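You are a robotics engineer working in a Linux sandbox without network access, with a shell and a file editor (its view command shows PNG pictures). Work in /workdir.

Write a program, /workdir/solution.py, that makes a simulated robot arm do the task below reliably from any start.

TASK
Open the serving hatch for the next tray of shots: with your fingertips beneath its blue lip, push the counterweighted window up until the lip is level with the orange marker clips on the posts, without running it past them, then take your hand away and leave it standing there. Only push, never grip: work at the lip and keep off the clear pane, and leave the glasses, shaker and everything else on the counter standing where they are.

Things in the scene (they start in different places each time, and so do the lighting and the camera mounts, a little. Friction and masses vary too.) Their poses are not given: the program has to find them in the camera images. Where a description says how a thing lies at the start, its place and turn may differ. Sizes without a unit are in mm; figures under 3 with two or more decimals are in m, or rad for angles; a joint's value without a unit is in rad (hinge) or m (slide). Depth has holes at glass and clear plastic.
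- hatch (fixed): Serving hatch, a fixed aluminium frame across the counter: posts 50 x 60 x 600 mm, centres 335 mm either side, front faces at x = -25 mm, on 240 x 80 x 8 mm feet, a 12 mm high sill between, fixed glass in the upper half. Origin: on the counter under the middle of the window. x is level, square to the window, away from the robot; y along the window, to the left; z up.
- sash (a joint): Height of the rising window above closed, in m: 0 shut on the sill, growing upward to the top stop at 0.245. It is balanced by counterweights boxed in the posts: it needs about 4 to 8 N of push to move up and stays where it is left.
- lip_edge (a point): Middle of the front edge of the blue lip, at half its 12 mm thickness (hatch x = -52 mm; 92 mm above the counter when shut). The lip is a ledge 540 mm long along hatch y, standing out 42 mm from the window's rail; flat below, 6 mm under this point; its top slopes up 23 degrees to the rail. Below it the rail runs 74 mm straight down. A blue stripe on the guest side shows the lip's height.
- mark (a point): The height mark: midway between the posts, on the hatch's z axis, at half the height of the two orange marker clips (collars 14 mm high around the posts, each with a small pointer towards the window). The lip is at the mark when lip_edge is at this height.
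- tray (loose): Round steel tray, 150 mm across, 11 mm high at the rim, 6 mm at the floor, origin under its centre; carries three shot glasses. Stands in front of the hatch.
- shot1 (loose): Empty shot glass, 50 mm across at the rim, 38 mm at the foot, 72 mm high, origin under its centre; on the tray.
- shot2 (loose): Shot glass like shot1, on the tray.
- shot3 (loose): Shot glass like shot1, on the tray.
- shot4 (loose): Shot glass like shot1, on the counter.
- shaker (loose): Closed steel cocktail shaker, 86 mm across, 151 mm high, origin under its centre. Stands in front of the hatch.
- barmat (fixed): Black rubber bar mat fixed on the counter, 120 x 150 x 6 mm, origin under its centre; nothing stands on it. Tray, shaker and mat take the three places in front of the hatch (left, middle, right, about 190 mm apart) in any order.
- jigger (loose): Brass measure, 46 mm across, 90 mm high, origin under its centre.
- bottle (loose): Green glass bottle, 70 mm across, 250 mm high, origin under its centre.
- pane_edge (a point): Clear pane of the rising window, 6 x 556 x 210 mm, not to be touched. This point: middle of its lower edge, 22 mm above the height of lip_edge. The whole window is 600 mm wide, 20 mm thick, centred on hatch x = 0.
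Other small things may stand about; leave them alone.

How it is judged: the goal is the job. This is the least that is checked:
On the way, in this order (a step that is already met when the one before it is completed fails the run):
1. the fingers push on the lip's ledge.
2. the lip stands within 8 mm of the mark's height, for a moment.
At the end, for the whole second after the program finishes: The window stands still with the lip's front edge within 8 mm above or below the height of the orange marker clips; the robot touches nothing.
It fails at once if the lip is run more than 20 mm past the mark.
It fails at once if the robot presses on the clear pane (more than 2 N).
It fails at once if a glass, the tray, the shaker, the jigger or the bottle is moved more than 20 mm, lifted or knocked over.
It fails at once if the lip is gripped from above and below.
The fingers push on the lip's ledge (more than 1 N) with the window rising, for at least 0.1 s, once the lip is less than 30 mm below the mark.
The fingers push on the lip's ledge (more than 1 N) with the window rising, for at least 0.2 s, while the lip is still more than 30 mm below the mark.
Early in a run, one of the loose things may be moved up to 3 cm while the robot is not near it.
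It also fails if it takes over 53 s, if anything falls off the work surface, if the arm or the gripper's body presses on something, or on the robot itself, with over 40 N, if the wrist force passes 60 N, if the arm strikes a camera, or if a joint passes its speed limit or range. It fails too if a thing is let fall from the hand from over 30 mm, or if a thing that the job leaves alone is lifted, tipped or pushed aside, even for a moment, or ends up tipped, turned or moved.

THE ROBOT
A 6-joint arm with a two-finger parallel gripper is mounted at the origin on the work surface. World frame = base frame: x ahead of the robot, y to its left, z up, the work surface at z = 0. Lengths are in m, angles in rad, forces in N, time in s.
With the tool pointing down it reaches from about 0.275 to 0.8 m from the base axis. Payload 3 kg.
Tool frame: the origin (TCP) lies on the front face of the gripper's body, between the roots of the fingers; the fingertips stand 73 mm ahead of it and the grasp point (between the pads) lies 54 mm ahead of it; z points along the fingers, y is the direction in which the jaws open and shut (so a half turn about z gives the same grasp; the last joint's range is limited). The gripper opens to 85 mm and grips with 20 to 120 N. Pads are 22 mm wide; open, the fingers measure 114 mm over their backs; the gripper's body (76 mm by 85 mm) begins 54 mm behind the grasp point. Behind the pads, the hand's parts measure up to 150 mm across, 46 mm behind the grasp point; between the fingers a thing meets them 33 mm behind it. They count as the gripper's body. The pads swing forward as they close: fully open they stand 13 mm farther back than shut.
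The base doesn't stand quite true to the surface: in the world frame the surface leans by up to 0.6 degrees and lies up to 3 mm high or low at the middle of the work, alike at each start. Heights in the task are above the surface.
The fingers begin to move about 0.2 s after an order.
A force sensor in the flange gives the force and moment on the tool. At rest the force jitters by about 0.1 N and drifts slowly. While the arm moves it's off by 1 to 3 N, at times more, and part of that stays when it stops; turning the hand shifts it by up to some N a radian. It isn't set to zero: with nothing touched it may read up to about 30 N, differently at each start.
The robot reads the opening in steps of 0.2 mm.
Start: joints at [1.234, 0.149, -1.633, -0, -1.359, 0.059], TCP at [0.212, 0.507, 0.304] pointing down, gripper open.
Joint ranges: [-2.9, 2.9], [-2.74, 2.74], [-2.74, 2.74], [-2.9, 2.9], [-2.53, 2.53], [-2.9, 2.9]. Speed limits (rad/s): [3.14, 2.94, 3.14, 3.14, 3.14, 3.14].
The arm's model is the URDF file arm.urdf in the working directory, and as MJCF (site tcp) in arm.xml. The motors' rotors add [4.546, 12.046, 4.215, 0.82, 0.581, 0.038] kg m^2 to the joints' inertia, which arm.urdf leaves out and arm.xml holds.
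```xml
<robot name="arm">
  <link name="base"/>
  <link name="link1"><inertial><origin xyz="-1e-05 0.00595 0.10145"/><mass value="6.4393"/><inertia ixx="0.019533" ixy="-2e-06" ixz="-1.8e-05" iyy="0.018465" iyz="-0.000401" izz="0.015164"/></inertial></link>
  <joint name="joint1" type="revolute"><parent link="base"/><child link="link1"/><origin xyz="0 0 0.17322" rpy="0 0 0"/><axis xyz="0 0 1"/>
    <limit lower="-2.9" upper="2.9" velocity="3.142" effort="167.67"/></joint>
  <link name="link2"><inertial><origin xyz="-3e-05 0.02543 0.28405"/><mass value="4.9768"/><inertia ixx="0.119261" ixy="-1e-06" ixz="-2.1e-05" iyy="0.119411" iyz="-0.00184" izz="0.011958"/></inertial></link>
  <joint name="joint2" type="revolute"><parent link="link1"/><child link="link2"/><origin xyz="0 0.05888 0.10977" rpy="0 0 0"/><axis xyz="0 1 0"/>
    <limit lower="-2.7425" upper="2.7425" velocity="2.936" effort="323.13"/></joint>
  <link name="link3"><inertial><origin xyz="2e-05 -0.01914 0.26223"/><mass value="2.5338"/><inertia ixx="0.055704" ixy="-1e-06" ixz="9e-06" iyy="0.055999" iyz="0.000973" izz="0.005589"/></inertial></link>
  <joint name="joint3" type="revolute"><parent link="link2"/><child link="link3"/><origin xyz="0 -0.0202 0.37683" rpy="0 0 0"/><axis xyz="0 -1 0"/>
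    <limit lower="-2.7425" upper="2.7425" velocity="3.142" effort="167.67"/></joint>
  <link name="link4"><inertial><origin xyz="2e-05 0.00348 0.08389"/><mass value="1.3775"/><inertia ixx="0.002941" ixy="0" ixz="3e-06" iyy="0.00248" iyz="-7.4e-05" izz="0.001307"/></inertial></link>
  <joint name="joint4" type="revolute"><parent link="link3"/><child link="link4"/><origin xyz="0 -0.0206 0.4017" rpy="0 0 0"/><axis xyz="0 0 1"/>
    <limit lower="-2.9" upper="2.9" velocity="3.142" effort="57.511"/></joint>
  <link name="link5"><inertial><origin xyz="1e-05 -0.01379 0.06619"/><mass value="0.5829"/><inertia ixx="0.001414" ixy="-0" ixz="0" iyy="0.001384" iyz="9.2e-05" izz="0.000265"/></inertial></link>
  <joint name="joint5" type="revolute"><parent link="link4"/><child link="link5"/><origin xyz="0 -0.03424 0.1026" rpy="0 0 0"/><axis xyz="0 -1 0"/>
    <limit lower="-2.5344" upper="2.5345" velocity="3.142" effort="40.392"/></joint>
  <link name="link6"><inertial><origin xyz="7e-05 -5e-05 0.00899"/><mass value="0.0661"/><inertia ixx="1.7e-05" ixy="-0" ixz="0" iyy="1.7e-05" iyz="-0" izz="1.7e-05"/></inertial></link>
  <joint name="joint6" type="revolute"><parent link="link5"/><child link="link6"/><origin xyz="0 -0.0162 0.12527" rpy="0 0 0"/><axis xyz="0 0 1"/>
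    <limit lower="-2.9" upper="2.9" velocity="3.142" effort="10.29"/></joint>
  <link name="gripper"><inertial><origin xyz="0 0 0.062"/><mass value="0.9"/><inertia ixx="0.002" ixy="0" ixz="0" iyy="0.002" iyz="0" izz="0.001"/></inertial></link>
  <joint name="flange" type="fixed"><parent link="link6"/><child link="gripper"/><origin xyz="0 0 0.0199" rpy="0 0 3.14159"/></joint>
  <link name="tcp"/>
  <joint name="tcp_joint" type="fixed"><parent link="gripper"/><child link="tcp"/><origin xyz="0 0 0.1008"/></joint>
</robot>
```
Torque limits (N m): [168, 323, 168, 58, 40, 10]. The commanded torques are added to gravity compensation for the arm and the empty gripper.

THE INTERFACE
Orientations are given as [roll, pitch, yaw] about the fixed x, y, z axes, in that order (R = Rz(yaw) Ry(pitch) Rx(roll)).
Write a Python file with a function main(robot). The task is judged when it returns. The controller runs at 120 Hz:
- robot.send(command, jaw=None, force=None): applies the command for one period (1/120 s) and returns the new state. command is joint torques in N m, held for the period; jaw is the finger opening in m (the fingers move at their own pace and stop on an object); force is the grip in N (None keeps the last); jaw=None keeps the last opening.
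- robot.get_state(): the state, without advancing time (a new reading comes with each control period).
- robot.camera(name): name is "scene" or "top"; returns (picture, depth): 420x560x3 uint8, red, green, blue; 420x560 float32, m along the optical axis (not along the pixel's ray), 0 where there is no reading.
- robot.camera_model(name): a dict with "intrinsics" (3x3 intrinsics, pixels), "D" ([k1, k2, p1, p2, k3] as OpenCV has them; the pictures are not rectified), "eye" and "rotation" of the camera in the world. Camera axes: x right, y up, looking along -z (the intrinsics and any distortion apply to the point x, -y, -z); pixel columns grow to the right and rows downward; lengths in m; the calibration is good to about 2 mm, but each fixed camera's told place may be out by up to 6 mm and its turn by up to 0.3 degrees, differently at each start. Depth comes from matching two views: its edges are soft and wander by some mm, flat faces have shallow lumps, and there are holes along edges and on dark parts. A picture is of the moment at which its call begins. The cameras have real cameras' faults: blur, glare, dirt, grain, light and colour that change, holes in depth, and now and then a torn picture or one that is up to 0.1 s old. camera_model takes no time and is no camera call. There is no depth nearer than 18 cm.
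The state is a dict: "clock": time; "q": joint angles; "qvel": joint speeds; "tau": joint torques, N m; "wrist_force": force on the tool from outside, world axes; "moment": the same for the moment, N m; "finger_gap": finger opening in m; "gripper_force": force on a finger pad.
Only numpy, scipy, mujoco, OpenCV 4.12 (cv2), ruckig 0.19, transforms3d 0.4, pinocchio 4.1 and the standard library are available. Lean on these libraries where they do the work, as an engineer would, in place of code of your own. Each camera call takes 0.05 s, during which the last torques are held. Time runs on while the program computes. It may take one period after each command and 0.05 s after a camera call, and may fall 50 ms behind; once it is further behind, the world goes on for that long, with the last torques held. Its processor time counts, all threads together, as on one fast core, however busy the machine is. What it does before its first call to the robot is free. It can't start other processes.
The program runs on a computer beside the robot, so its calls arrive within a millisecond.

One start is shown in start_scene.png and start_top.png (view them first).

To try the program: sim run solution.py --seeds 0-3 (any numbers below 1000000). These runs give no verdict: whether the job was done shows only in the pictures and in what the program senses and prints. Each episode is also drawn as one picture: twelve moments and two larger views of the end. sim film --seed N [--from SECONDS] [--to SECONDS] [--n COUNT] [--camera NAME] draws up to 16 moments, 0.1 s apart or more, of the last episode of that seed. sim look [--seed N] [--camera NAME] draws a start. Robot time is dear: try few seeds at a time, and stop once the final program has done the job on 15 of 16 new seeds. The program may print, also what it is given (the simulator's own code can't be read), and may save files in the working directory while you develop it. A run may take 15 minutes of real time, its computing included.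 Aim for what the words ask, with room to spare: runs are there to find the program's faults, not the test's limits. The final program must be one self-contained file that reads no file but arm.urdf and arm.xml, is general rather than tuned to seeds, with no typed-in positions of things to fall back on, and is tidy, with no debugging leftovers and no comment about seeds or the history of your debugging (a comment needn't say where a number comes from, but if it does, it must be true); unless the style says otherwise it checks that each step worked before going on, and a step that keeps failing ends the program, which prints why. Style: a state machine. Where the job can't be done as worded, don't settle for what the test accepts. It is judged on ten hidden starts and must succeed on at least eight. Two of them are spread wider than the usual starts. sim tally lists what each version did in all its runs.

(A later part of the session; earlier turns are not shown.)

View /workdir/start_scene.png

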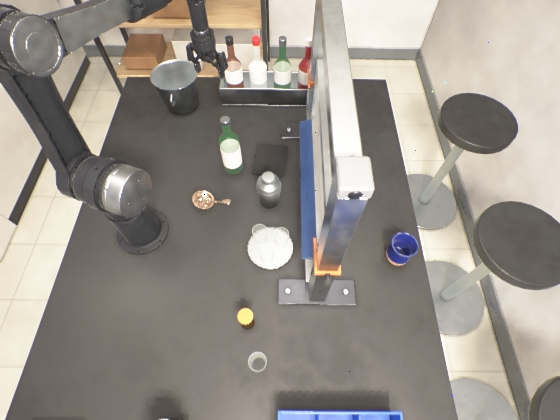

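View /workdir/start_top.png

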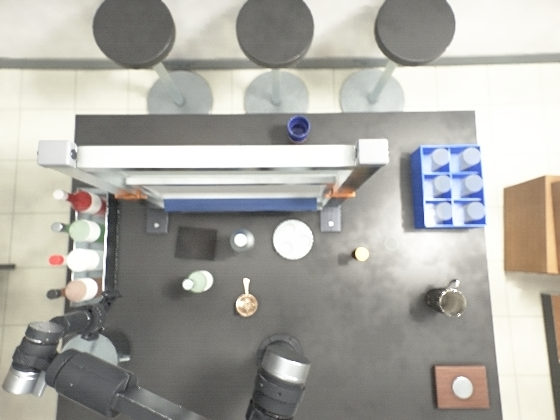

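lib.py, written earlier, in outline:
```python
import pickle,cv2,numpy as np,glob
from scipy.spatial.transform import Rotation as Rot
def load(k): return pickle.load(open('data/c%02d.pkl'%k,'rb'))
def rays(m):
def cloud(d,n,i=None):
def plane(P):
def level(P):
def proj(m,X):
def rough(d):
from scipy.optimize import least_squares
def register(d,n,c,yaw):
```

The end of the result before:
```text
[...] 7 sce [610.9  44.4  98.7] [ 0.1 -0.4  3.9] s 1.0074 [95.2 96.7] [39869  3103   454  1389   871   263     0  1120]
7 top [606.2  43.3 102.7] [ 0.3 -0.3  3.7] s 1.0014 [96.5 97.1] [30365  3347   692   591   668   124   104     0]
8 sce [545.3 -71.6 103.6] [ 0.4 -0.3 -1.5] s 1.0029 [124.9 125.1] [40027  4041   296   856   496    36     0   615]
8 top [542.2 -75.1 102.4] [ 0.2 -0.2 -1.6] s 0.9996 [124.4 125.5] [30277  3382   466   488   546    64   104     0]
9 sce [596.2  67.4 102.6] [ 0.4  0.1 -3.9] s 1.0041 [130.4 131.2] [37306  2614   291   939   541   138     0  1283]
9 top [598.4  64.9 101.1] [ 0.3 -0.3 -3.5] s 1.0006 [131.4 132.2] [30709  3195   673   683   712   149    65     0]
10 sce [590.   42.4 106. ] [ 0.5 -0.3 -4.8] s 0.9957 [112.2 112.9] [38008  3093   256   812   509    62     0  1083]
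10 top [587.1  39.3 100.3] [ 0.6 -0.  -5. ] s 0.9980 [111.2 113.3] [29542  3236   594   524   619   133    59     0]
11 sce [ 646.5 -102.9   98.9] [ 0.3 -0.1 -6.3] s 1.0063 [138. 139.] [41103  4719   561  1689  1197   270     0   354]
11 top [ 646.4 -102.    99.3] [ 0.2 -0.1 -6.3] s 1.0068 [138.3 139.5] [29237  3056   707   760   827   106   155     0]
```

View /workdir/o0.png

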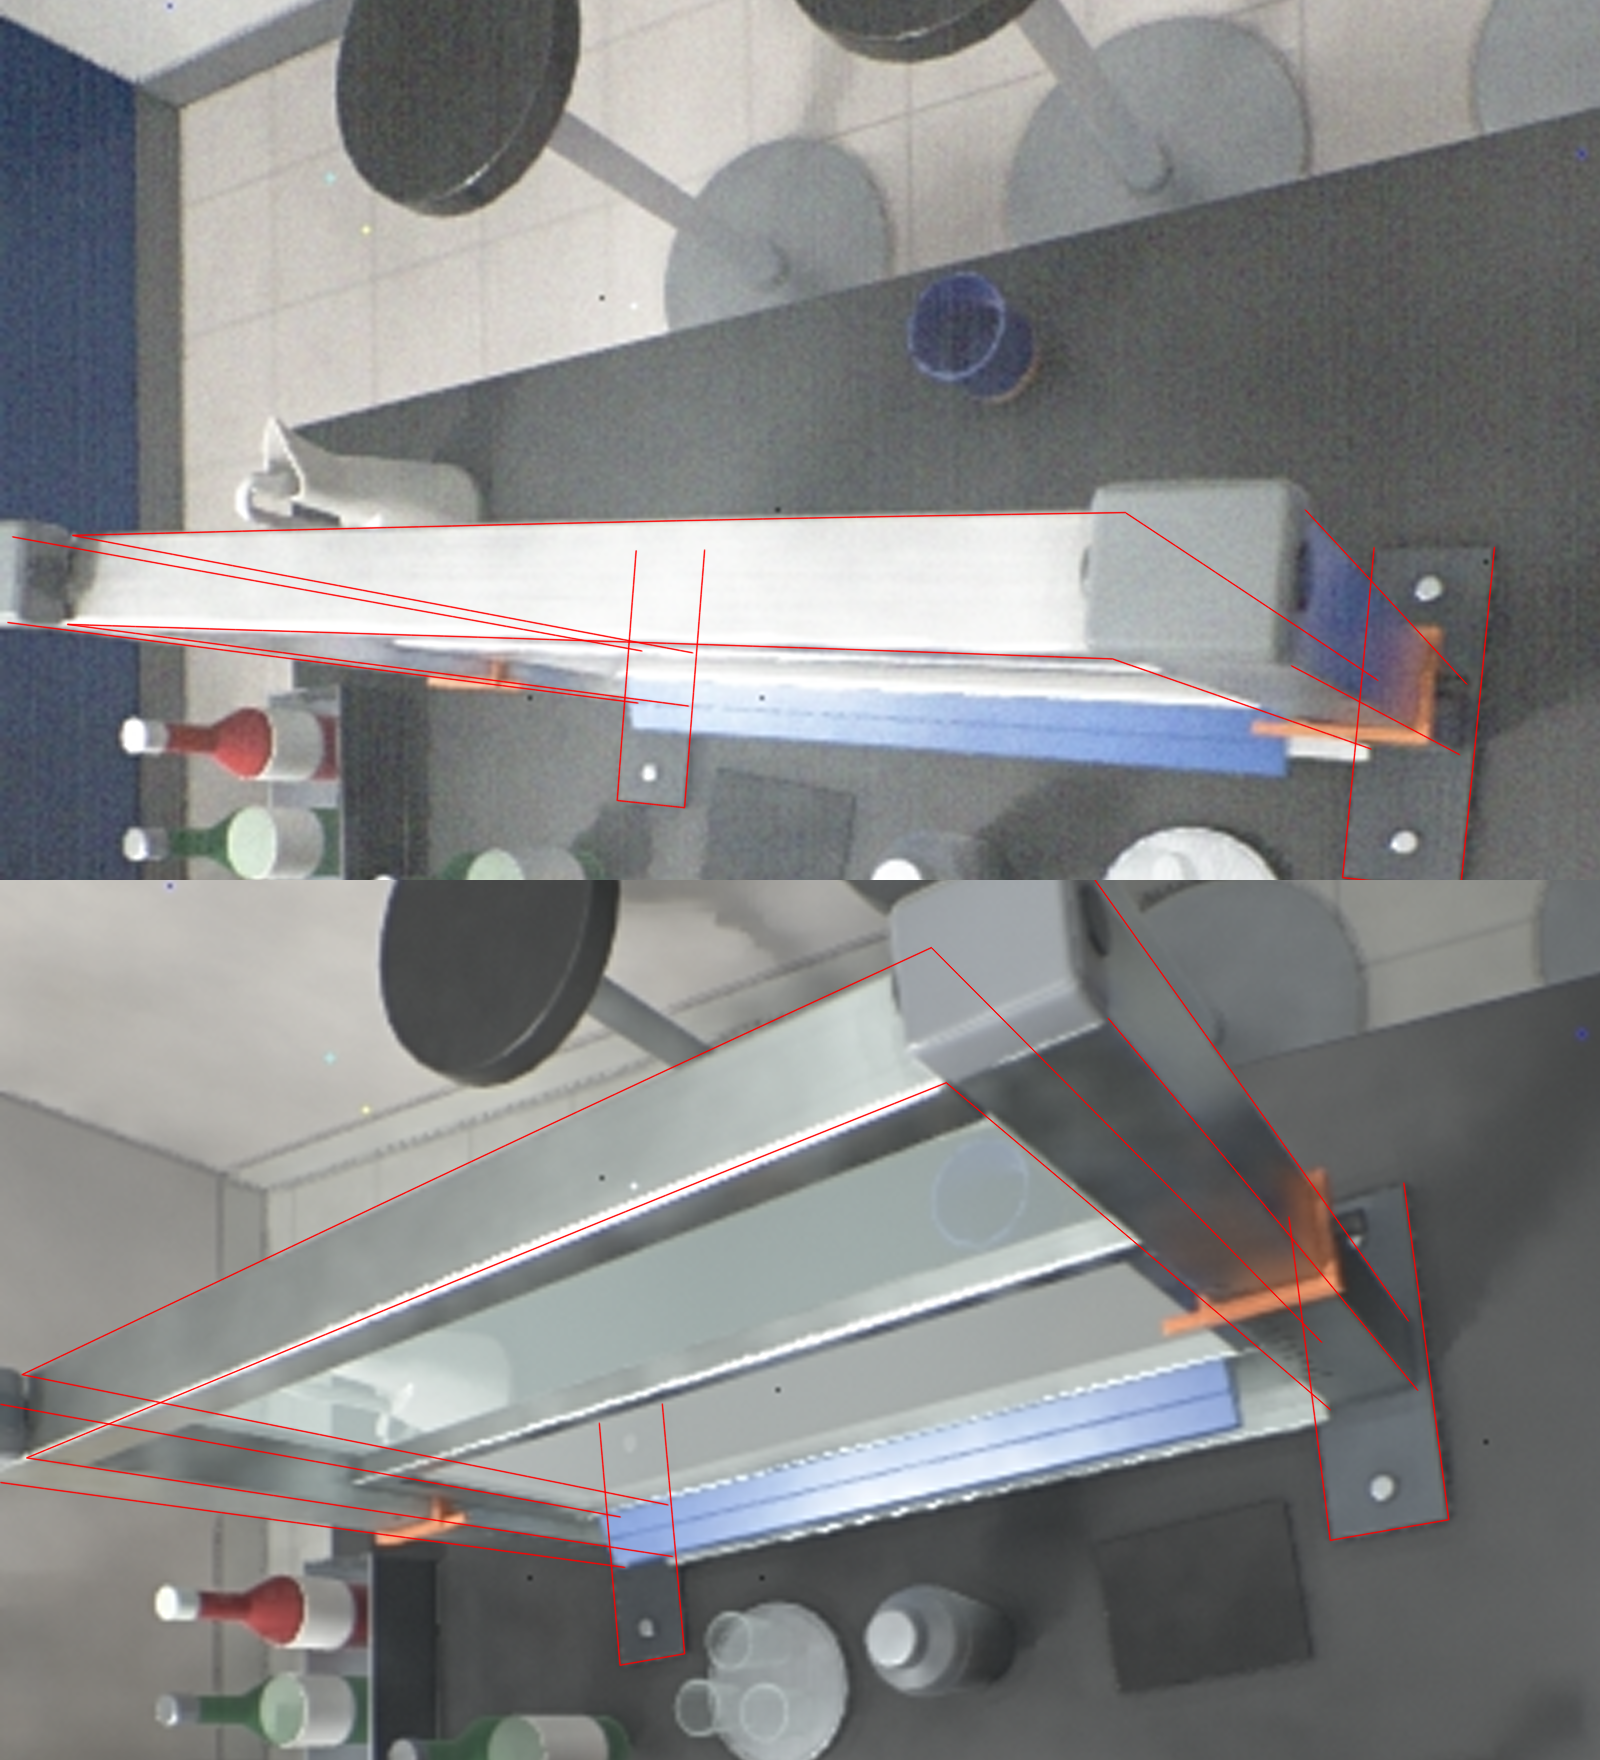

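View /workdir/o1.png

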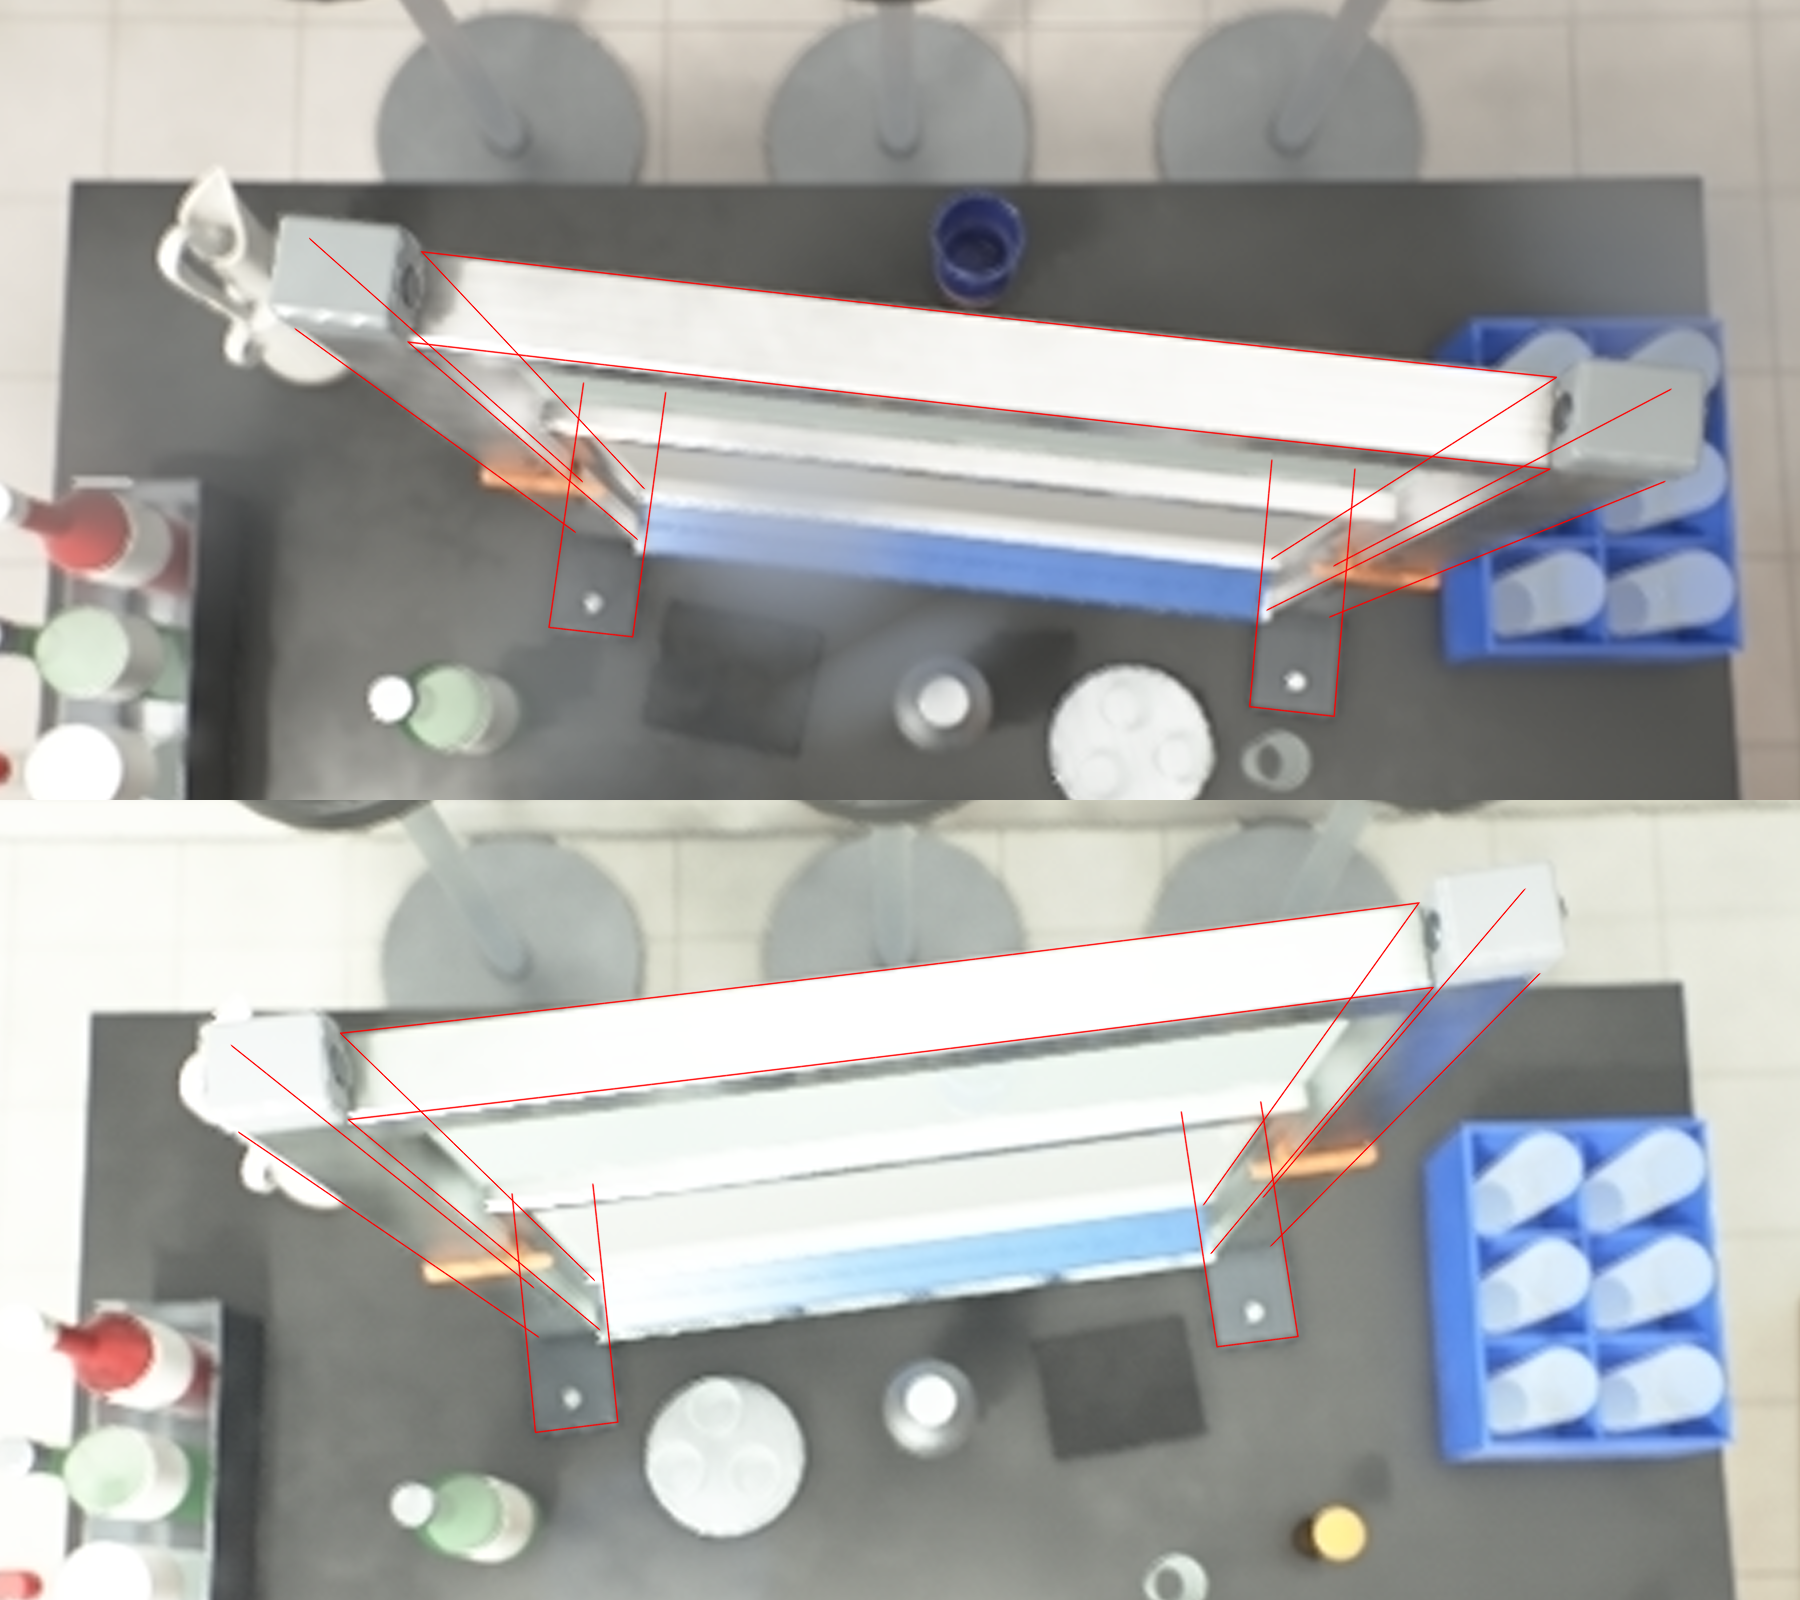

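```bash
cd /workdir; cat > clip.py <<'E'
from lib import *
import itertools
regs=pickle.load(open('data/regs.pkl','rb'))
SS=8
def box(lo,hi): return np.array(list(itertools.product(*zip(lo,hi))))
class V:
    def __init__(s,k,n,side):
        d=load(k); s.m=d[n+'_m']; s.reg=regs[k,n]; s.side=side
        s.im=np.median([f[0] for f in d[n]],0).astype('f4')
        s.ch=np.clip(s.im[...,0]-np.maximum(s.im[...,2],0.5*(s.im[...,1]+s.im[...,2])),0,None)
    def px(s,H): return proj(s.m,toworld(s.m,s.reg,H*[1,s.side,1]))
    def crop(s,h):
        p=s.px(box((-.035,.275,h-.025),(.035,.375,h+.03))); s.o=np.maximum(np.floor(p.min(0)).astype(int)-2,0); s.e=np.minimum(np.ceil(p.max(0)).astype(int)+3,[560,420])
        s.y=s.ch[s.o[1]:s.e[1],s.o[0]:s.e[0]]
    def layers(s,h,g,dx=0,dy=0):
        m,py,pw,ph,sig=g
        W,Hh=(s.e-s.o)*SS; off=np.array([dx,dy*s.side,0])
        lab=np.zeros((Hh,W),'u1')
        def draw(b,v):
            p=(s.px(b+off)-s.o+.5)*SS-.5
            cv2.fillConvexPoly(lab,cv2.convexHull((p*16).round().astype('i4')),v,8,4)
        t=h+.007
        draw(box((-.025-m,.305-m,h-.007),(.025+m,.365+m,t)),1)
        draw(box((-.025-m,py,h-ph),(-.025-m+pw,.305,h+ph)),1)
        draw(box((-.025-m,.305-m,t),(.025+m,.365+m,t)),2)
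        draw(box((-.025-m,py,h+ph),(-.025-m+pw,.305,h+ph)),2)
        draw(box((-.01,.2,t-.02),(.01,.3,.38)),0)
        draw(box((-.025,.305,t),(.025,.365,t+.012)),3)
        draw(box((-.025,.305,t+.012),(.025,.365,t+.03)),4)
        draw(box((-.025,.305,t+.03),(.025,.365,.6)),0)
        return lab
    def fit(s,h,g,dx=0,dy=0):
        lab=s.layers(h,g,dx,dy); sig=g[4]
        # reflection only on visible lateral faces
        L=[cv2.GaussianBlur(cv2.resize((lab==v).astype('f4'),None,fx=1/SS,fy=1/SS,interpolation=cv2.INTER_AREA),(0,0),sig) for v in(1,2,3,4)]
        return L
E
cat > a.py <<'E'
from clip import *
np.set_printoptions(precision=1,suppress=True,linewidth=170)
g=(.004,.285,.004,.004,.7)
rows=[]
for k in range(12):
    vs=[V(k,n,s) for n in('scene','top') for s in(1,-1)]
    hs=np.arange(.15,.36,.002); out=[]
    for v in vs:
        pts=np.array([[[-.028,y,h] for y in np.linspace(.29,.367,20)] for h in hs]); p=v.px(pts).astype('f4')
        out.append(cv2.remap(v.ch,p[...,0],p[...,1],cv2.INTER_LINEAR).mean(1))
    h=hs[np.argmax(np.sum(out,0))]; print(k,h,[hs[np.argmax(o)].round(3) for o in out])
    if k in(1,3,6,7,10,11):
        row=[]
        for v in vs:
            v.crop(h); lab=v.layers(h,g); im=cv2.resize(v.im[v.o[1]:v.e[1],v.o[0]:v.e[0],::-1],None,fx=SS,fy=SS,interpolation=cv2.INTER_LANCZOS4).clip(0,255).astype('u1')
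            e=(cv2.morphologyEx(np.where(lab<3,lab,0),cv2.MORPH_GRADIENT,np.ones((2,2)))>0); im[e]=(0,255,0)
            t=np.zeros((460 ,420,3),'u1'); im=im[-460:,:420]; t[:im.shape[0],:im.shape[1]]=im; row.append(t)
        rows.append(np.hstack(row))
cv2.imwrite('c0.png',np.vstack(rows[:4]))
E
python3 a.py
```

View /workdir/c0.png

```text
0 0.2600000000000001 [np.float64(0.256), np.float64(0.262), np.float64(0.26), np.float64(0.262)]
1 0.28800000000000014 [np.float64(0.288), np.float64(0.286), np.float64(0.3), np.float64(0.298)]
2 0.24600000000000008 [np.float64(0.246), np.float64(0.24), np.float64(0.26), np.float64(0.246)]
3 0.28400000000000014 [np.float64(0.284), np.float64(0.28), np.float64(0.286), np.float64(0.282)]
4 0.20600000000000004 [np.float64(0.192), np.float64(0.206), np.float64(0.204), np.float64(0.214)]
5 0.23200000000000007 [np.float64(0.23), np.float64(0.228), np.float64(0.248), np.float64(0.24)]
6 0.29800000000000015 [np.float64(0.3), np.float64(0.292), np.float64(0.328), np.float64(0.308)]
7 0.23600000000000007 [np.float64(0.236), np.float64(0.242), np.float64(0.234), np.float64(0.236)]
8 0.27000000000000013 [np.float64(0.27), np.float64(0.27), np.float64(0.272), np.float64(0.274)]
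9 0.18400000000000002 [np.float64(0.18), np.float64(0.184), np.float64(0.186), np.float64(0.184)]
10 0.27200000000000013 [np.float64(0.272), np.float64(0.27), np.float64(0.276), np.float64(0.276)]
11 0.18200000000000002 [np.float64(0.182), np.float64(0.178), np.float64(0.202), np.float64(0.2)]
```

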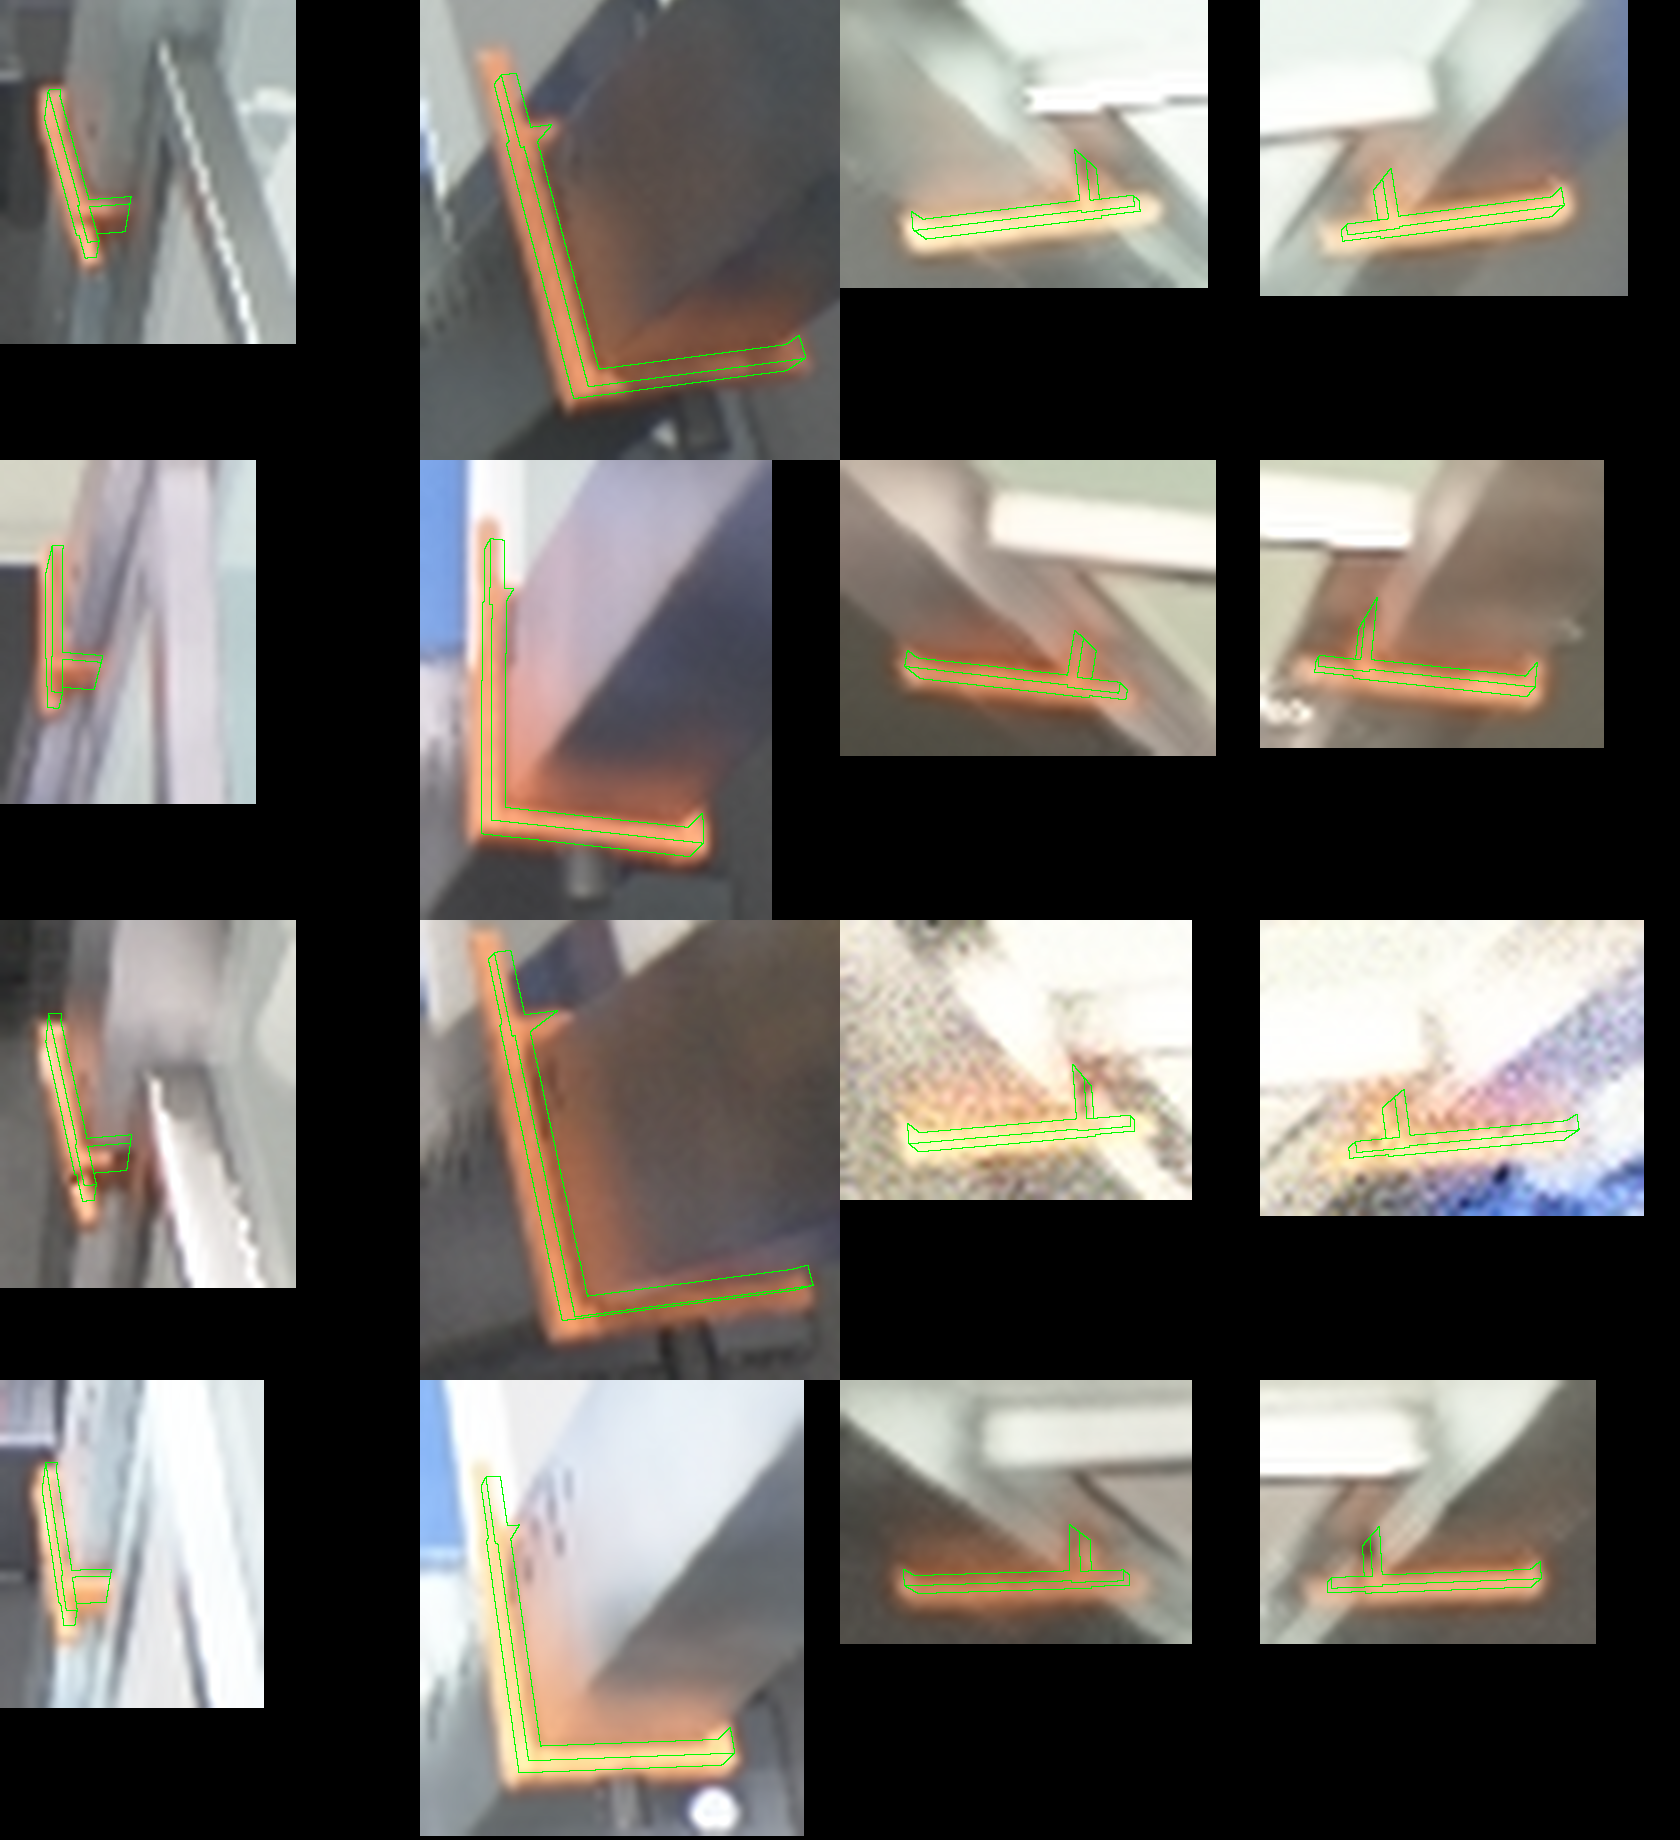

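```bash
cd /workdir; cat > a.py <<'E'
from clip import *
from scipy.optimize import nnls
import sys
np.set_printoptions(precision=1,suppress=True,linewidth=170)
H0=[.26,.286,.242,.282,.205,.228,.292,.238,.27,.183,.271,.18]
cams={}
for k in range(12):
    for n in('scene','top'):
        vs=[V(k,n,s) for s in(1,-1)]
        for v in vs: v.crop(H0[k])
        cams[k,n]=vs
def res(vs,p,g):
    out=[]
    for v in vs:
        L=v.fit(p[0],g,p[1],p[2]); A=np.stack([l.ravel() for l in L]+[np.ones(L[0].size)],1); y=v.y.ravel()/np.percentile(v.y,98)
        out.append(y-A@nnls(A,y)[0])
    return np.concatenate(out)
def solve(vs,p,g,it=5):
    for _ in range(it):
        r=res(vs,p,g); J=np.stack([(res(vs,p+e,g)-res(vs,p-e,g))/2/e.sum() for e in np.diag([.002,.0007,.0007])],1)
        p=p-np.linalg.lstsq(J,r,rcond=None)[0]
    return p,(res(vs,p,g)**2).sum()
g=np.array([.005,.28,.004,.004,.8]); P={c:np.array([H0[c[0]],0,0]) for c in cams}
for it in range(5):
    for c in cams: P[c],_=solve(cams[c],P[c],g,3)
    JJ=[];rr=[]
    for c,vs in cams.items():
        p=P[c]; r=res(vs,p,g); J=np.stack([(res(vs,p+e,g)-res(vs,p-e,g))/2/e.sum() for e in np.diag([.002,.0007,.0007])],1)
        G=np.stack([(res(vs,p,g+e)-res(vs,p,g-e))/2/e.sum() for e in np.diag([.0007,.001,.001,.001,.05])],1)
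        G-=J@np.linalg.lstsq(J,G,rcond=None)[0]; JJ.append(G); rr.append(r)
    print(g*1e3,sum((r**2).sum() for r in rr))
    g=g-np.linalg.lstsq(np.vstack(JJ),np.concatenate(rr),rcond=None)[0]
for k in range(12): print(k,P[k,'scene']*1e3,P[k,'top']*1e3,(P[k,'scene']-P[k,'top'])[:1]*1e3)
E
time python3 a.py
```

```text
[  5. 280.   4.   4. 800.] 1481.9633564745488
[   6.   279.1    4.8    3.8 1325.8] 1025.9584747434224
[   6.4  278.7    4.6    3.8 1731.6] 889.2757853988536
[   6.5  279.1    4.8    3.8 1923.4] 867.134030228588
[   6.6  279.1    4.7    3.8 1998.8] 867.42497406824
0 [251.7   1.2   1. ] [259.9   1.3   0.7] [-8.1]
1 [281.7   3.9   5.3] [288.5   0.8  -0.3] [-6.7]
2 [242.3   1.4  -0.3] [229.1   5.5   1.3] [13.2]
3 [276.2   3.    6.1] [282.8   1.   -0.3] [-6.6]
4 [189.3   1.5   2.1] [200.9   3.7   0.4] [-11.7]
5 [218.    2.2   6. ] [234.    2.3  -0.6] [-16.]
6 [289.    3.2  -0.4] [286.3   8.6   1. ] [2.7]
7 [230.1   3.    3.2] [239.8   0.5   0.8] [-9.7]
8 [261.7   1.7   2.1] [263.9   2.8   1.1] [-2.3]
9 [162.9   4.9   6.5] [171.2   5.1   4.1] [-8.3]
10 [259.8   2.3   5.3] [270.8   2.4  -0.1] [-10.9]
11 [178.6   1.2   0.6] [179.9   3.7   0.2] [-1.3]

real	0m13.486s
user	0m18.772s
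sys	0m0.416s
```

```bash
cd /workdir; cat > a.py <<'E'
from clip import *
H0=[.26,.286,.242,.282,.205,.228,.292,.238,.27,.183,.271,.18]
rows=[]
for k in (3,7,9,10):
    row=[]
    for n,s in(('scene',1),('scene',-1),('top',1)):
        v=V(k,n,s); v.crop(H0[k]); im=v.im[v.o[1]:v.e[1],v.o[0]:v.e[0]]
        ycc=cv2.cvtColor(im.astype('u1'),cv2.COLOR_RGB2YCrCb)
        for a in(ycc[...,0],np.clip((ycc[...,1].astype(int)-120)*4,0,255).astype('u1')):
            a=cv2.resize(a,None,fx=7,fy=7,interpolation=cv2.INTER_NEAREST)[-400:,:300]; t=np.zeros((400,300),'u1'); t[:a.shape[0],:a.shape[1]]=a; row.append(t)
    rows.append(np.hstack(row))
cv2.imwrite('c0.png',np.vstack(rows))
E
python3 a.py
```

View /workdir/c0.png

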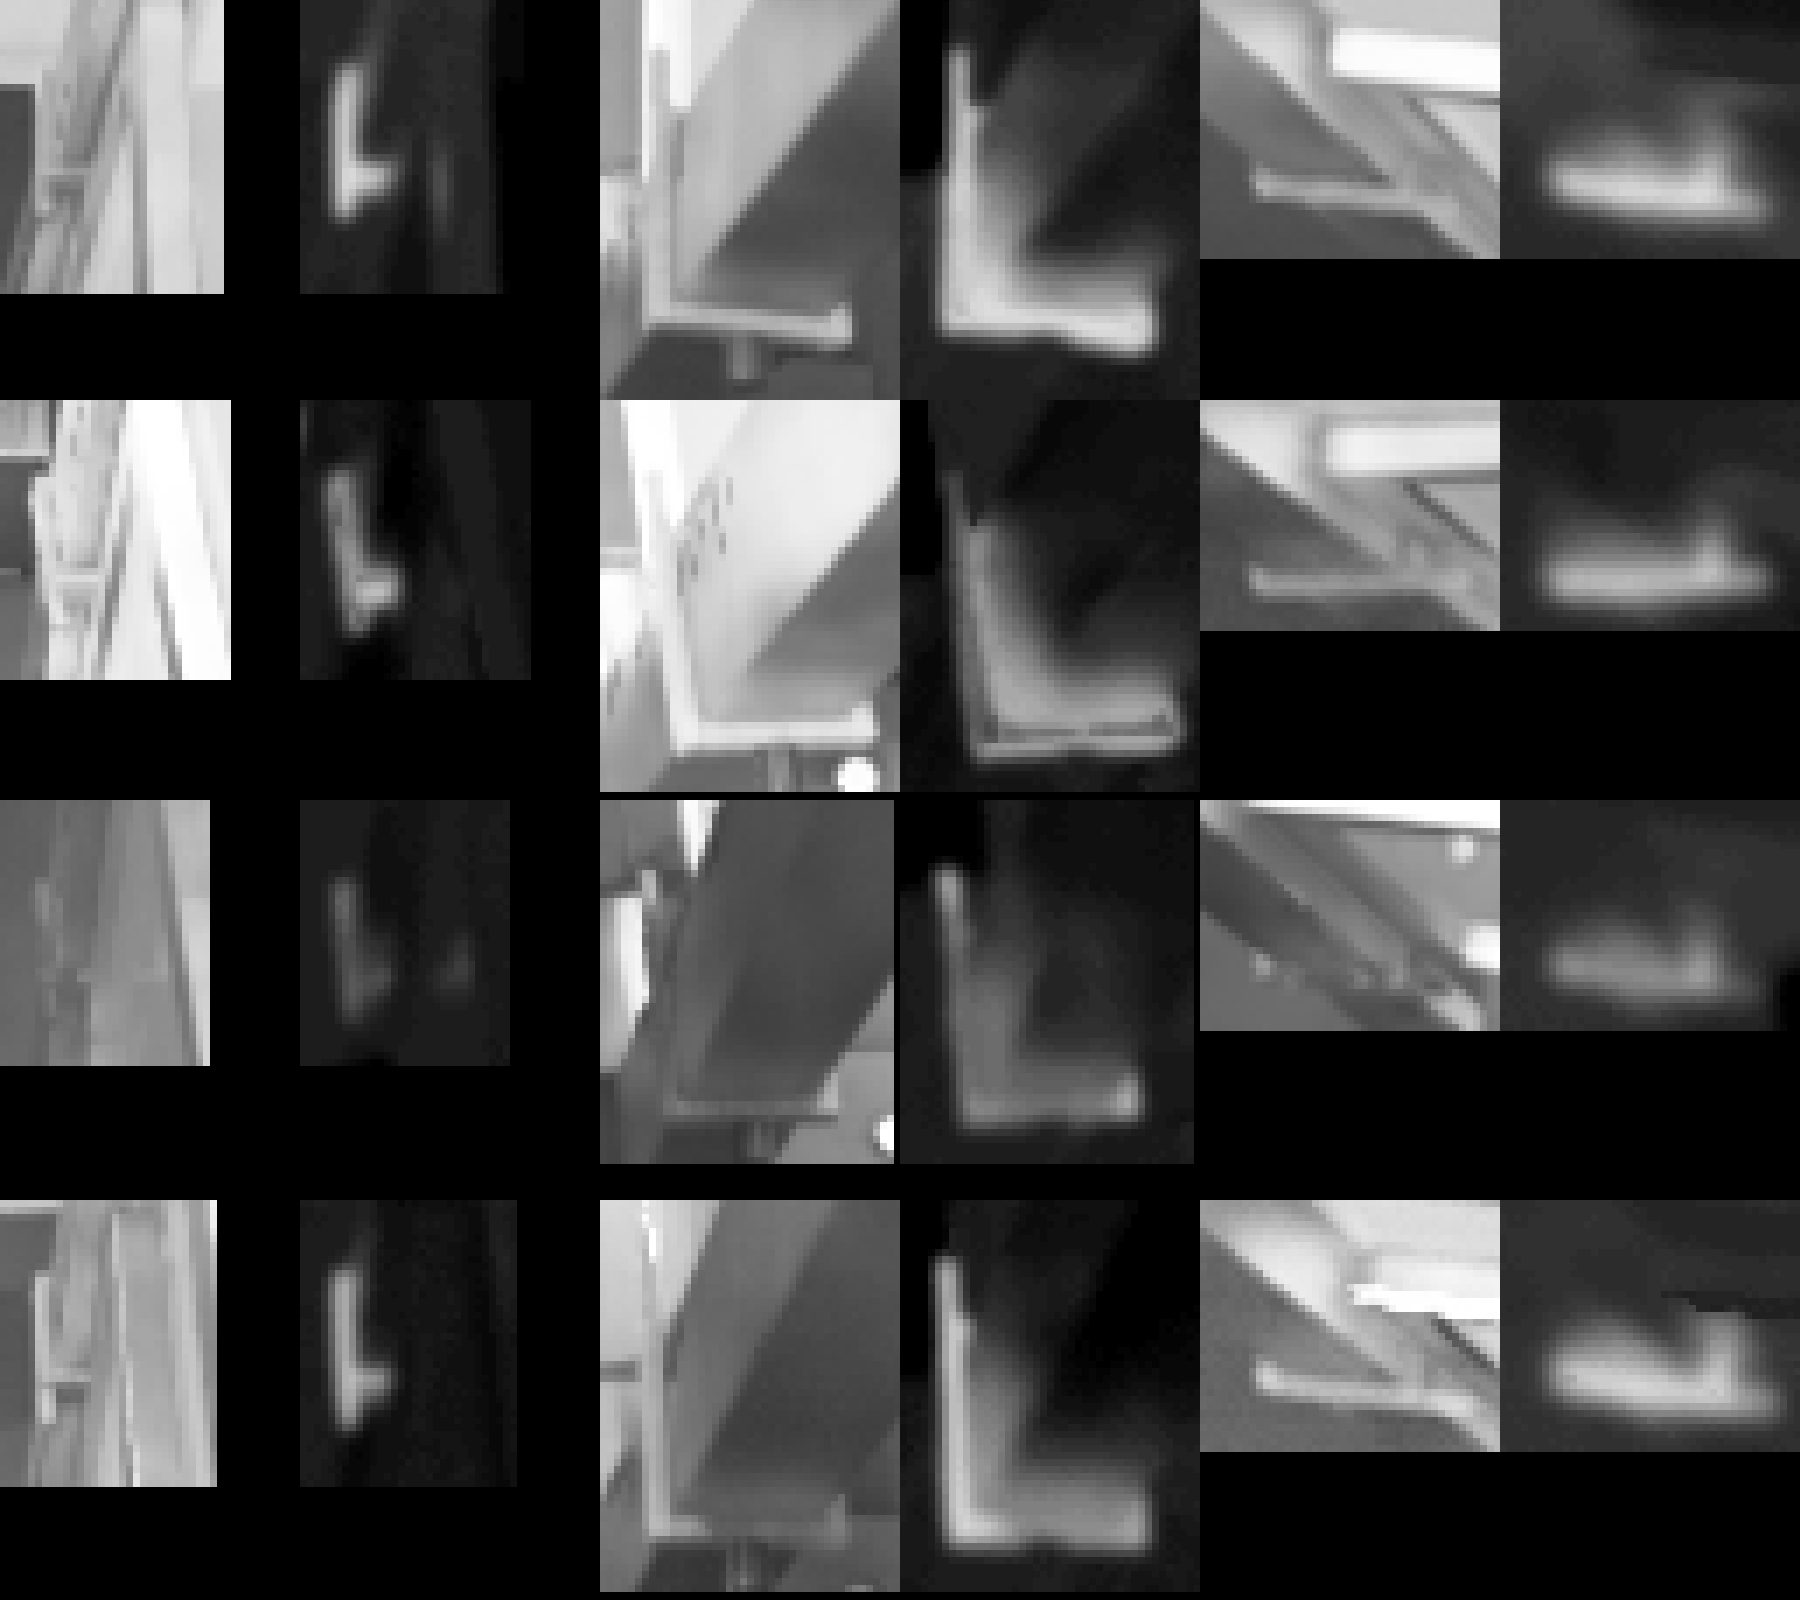

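```bash
cd /workdir; cat > clip.py <<'E'
from lib import *
import itertools
from scipy.optimize import nnls
regs=pickle.load(open('data/regs.pkl','rb'))
SS=8
def box(lo,hi): return np.array(list(itertools.product(*zip(lo,hi))))
MODE=dict(gamma=1.0,hp=2.0)
class V:
    def __init__(s,k,n,side):
        d=load(k); s.m=d[n+'_m']; s.reg=regs[k,n]; s.side=side; s.n=n
        s.im=np.median([f[0] for f in d[n]],0).astype('f4'); im=255*(s.im/255)**MODE['gamma']
        s.ch=np.clip(im[...,0]-np.maximum(im[...,2],0.5*(im[...,1]+im[...,2])),0,None)
    def px(s,H): return proj(s.m,toworld(s.m,s.reg,H*[1,s.side,1]))
    def hp(s,a): return a-cv2.GaussianBlur(a,(0,0),MODE['hp'])
    def crop(s,h):
        p=s.px(box((-.035,.275,h-.02),(.035,.375,h+.02))); s.o=np.maximum(np.floor(p.min(0)).astype(int)-4,0); s.e=np.minimum(np.ceil(p.max(0)).astype(int)+5,[560,420])
        s.y=s.hp(s.ch[s.o[1]:s.e[1],s.o[0]:s.e[0]]); s.y/=np.percentile(s.y,99)
    def layers(s,h,g,dx=0,dy=0):
        m,py,pw,ph=g[:4]
        W,Hh=(s.e-s.o)*SS; off=np.array([dx,dy*s.side,0])
        lab=np.zeros((Hh,W),'u1'); ref=np.zeros((Hh,W),'f4')
        def draw(b,v,im=lab):
            p=(s.px(b+off)-s.o+.5)*SS-.5
            cv2.fillConvexPoly(im,cv2.convexHull((p*16).round().astype('i4')),v,8,4)
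        t=h+.007
        draw(box((-.025-m,.305-m,h-.007),(.025+m,.365+m,t)),1)
        draw(box((-.01,.2,t-.02),(.01,.3,.38)),0)
        draw(box((-.025-m,py,h-ph),(-.025-m+pw,.305,h+ph)),2)
        z=t+np.array([0,.01,.02,.035,.055,.08,.12,.3])
        for i in range(7): draw(box((-.025,.305,z[i]),(.025,.365,z[i+1])),3+i)
        return lab
    def fit(s,h,g,dx=0,dy=0):
        lab=s.layers(h,g,dx,dy); sig=g[4] if s.n=='scene' else g[5]
        luts=np.zeros((4,256),'f4'); luts[0,1]=1; luts[1,2]=1
        zc=np.array([.005,.015,.027,.045,.067,.1,.2]); luts[2,3:10]=np.exp(-zc/.02); luts[3,3:10]=np.exp(-zc/.06)
        return [s.hp(cv2.GaussianBlur(cv2.resize(l[lab],None,fx=1/SS,fy=1/SS,interpolation=cv2.INTER_AREA),(0,0),sig)) for l in luts]
def res(vs,p,g):
    out=[]
    for v in vs:
        L=v.fit(p[0],g,p[1],p[2]); A=np.stack([l.ravel() for l in L],1); y=v.y.ravel()
        out.append(y-A@nnls(A,y)[0])
    return np.concatenate(out)
def solve(vs,p,g,it=5):
    for _ in range(it):
        r=res(vs,p,g); J=np.stack([(res(vs,p+e,g)-res(vs,p-e,g))/2/e.sum() for e in np.diag([.002,.0007,.0007])],1)
        p=p-np.linalg.lstsq(J,r,rcond=None)[0]
    return p,(res(vs,p,g)**2).sum()
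E
cat > a.py <<'E'
from clip import *
import sys
cv2.setNumThreads(1)
MODE.update(gamma=float(sys.argv[1]),hp=float(sys.argv[2]))
np.set_printoptions(precision=1,suppress=True,linewidth=170)
H0=[.26,.286,.242,.282,.205,.228,.292,.238,.27,.183,.271,.18]
cams={}
for k in range(12):
    for n in('scene','top'):
        vs=[V(k,n,s) for s in(1,-1)]
        for v in vs: v.crop(H0[k])
        cams[k,n]=vs
g=np.array([.005,.28,.004,.004,.8,1.2]); P={c:np.array([H0[c[0]],0,0]) for c in cams}
for it in range(5):
    for c in cams: P[c],_=solve(cams[c],P[c],g,3)
    JJ=[];rr=[]
    for c,vs in cams.items():
        p=P[c]; r=res(vs,p,g); J=np.stack([(res(vs,p+e,g)-res(vs,p-e,g))/2/e.sum() for e in np.diag([.002,.0007,.0007])],1)
        G=np.stack([(res(vs,p,g+e)-res(vs,p,g-e))/2/e.sum() for e in np.diag([.0007,.001,.001,.001,.05,.05])],1)
        G-=J@np.linalg.lstsq(J,G,rcond=None)[0]; JJ.append(G); rr.append(r)
    g=g-np.linalg.lstsq(np.vstack(JJ),np.concatenate(rr),rcond=None)[0]
print(sys.argv,g*1e3,sum((r**2).sum() for r in rr))
for k in range(12): print(k,P[k,'scene']*1e3,P[k,'top']*1e3,(P[k,'scene']-P[k,'top'])[:1]*1e3)
E
export OMP_NUM_THREADS=1 OPENBLAS_NUM_THREADS=1; for a in "1 2" "2.2 2" "1 1.2"; do python3 a.py $a > "log_$a" & done; wait; cat log_*; rm log_*
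```

```text
['a.py', '1', '1.2'] [   6.2  277.7    5.9    2.  1042.  2089.9] 2839.781269874112
0 [259.4   0.2  -0.7] [257.1  -1.1   1.1] [2.3]
1 [286.8  -0.2   0.2] [287.5  -0.9  -0.5] [-0.7]
2 [240.3  -0.6  -0.6] [234.9   0.8   2.1] [5.4]
3 [282.2   0.    0.7] [285.4  -1.9  -0.8] [-3.3]
4 [199.9  -0.3  -0.7] [191.4   2.1  -0.2] [8.5]
5 [226.1   0.2   1. ] [225.3   0.7  -1.3] [0.8]
6 [293.8  -0.5  -2. ] [282.    5.6  -2.6] [11.8]
7 [233.2  -0.7  -1.5] [233.9  -1.3   0.4] [-0.6]
8 [267.8  -0.3  -0.1] [265.3  -0.    0.5] [2.5]
9 [171.5   1.4   0.8] [168.9   1.4   1.5] [2.7]
10 [267.5   0.4   0.7] [269.2  -0.4  -0.5] [-1.6]
11 [180.5  -0.5  -0.6] [174.5   3.1   0. ] [6.]
['a.py', '1', '2'] [   6.3  278.     5.9    2.5 1017.2 2219. ] 2037.2982459956804
0 [259.7   0.2  -0.5] [255.7  -0.7   1. ] [4.]
1 [286.5   0.    0.5] [288.9  -0.9  -0.2] [-2.5]
2 [240.1  -0.5  -0.6] [231.7   1.7   1.7] [8.5]
3 [282.    0.2   1. ] [284.8  -1.5  -0.8] [-2.8]
4 [200.   -0.2  -0.5] [189.4   2.6  -0.2] [10.5]
5 [225.8   0.4   1.4] [225.6   1.3  -1.1] [0.2]
6 [293.6  -0.4  -1.8] [281.5   7.   -3. ] [12.]
7 [232.8  -0.3  -1.4] [233.3  -1.    0.7] [-0.5]
8 [267.9  -0.3   0.2] [265.2   0.1   0.6] [2.7]
9 [171.9   1.5   0.8] [168.1   1.7   1.8] [3.7]
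10 [267.8   0.5   0.8] [268.8  -0.   -0.6] [-1.]
11 [180.7  -0.4  -0.5] [173.6   2.5  -0.1] [7.2]
['a.py', '2.2', '2'] [   5.6  278.4    5.3    2.9  823.5 1574.3] 1925.5866796254768
0 [260.4  -0.2  -0.7] [260.5  -1.8   1.9] [-0.1]
1 [287.7  -0.7   0.2] [290.9  -2.3   0.2] [-3.1]
2 [241.6  -0.9  -0.9] [243.   -1.2   5.3] [-1.4]
3 [282.4  -0.4   1.5] [287.7  -2.8  -0.8] [-5.3]
4 [198.5  -0.3   0.5] [205.4  -0.8   2.1] [-6.9]
5 [230.3  -0.7  -0.6] [228.7  -0.5  -1. ] [1.6]
6 [295.2  -1.1  -2. ] [282.1   2.1  -1.3] [13.2]
7 [232.7  -0.7  -1.1] [236.4  -2.1  -0.4] [-3.7]
8 [268.3  -0.7   0.1] [267.2  -0.7   0.2] [1.]
9 [173.    0.9   0.7] [171.9   0.5   2.5] [1.1]
10 [269.3  -0.3   0.3] [270.4  -1.    0.1] [-1.1]
11 [180.9  -0.8  -0.6] [176.3  -0.3   0.8] [4.6]
```

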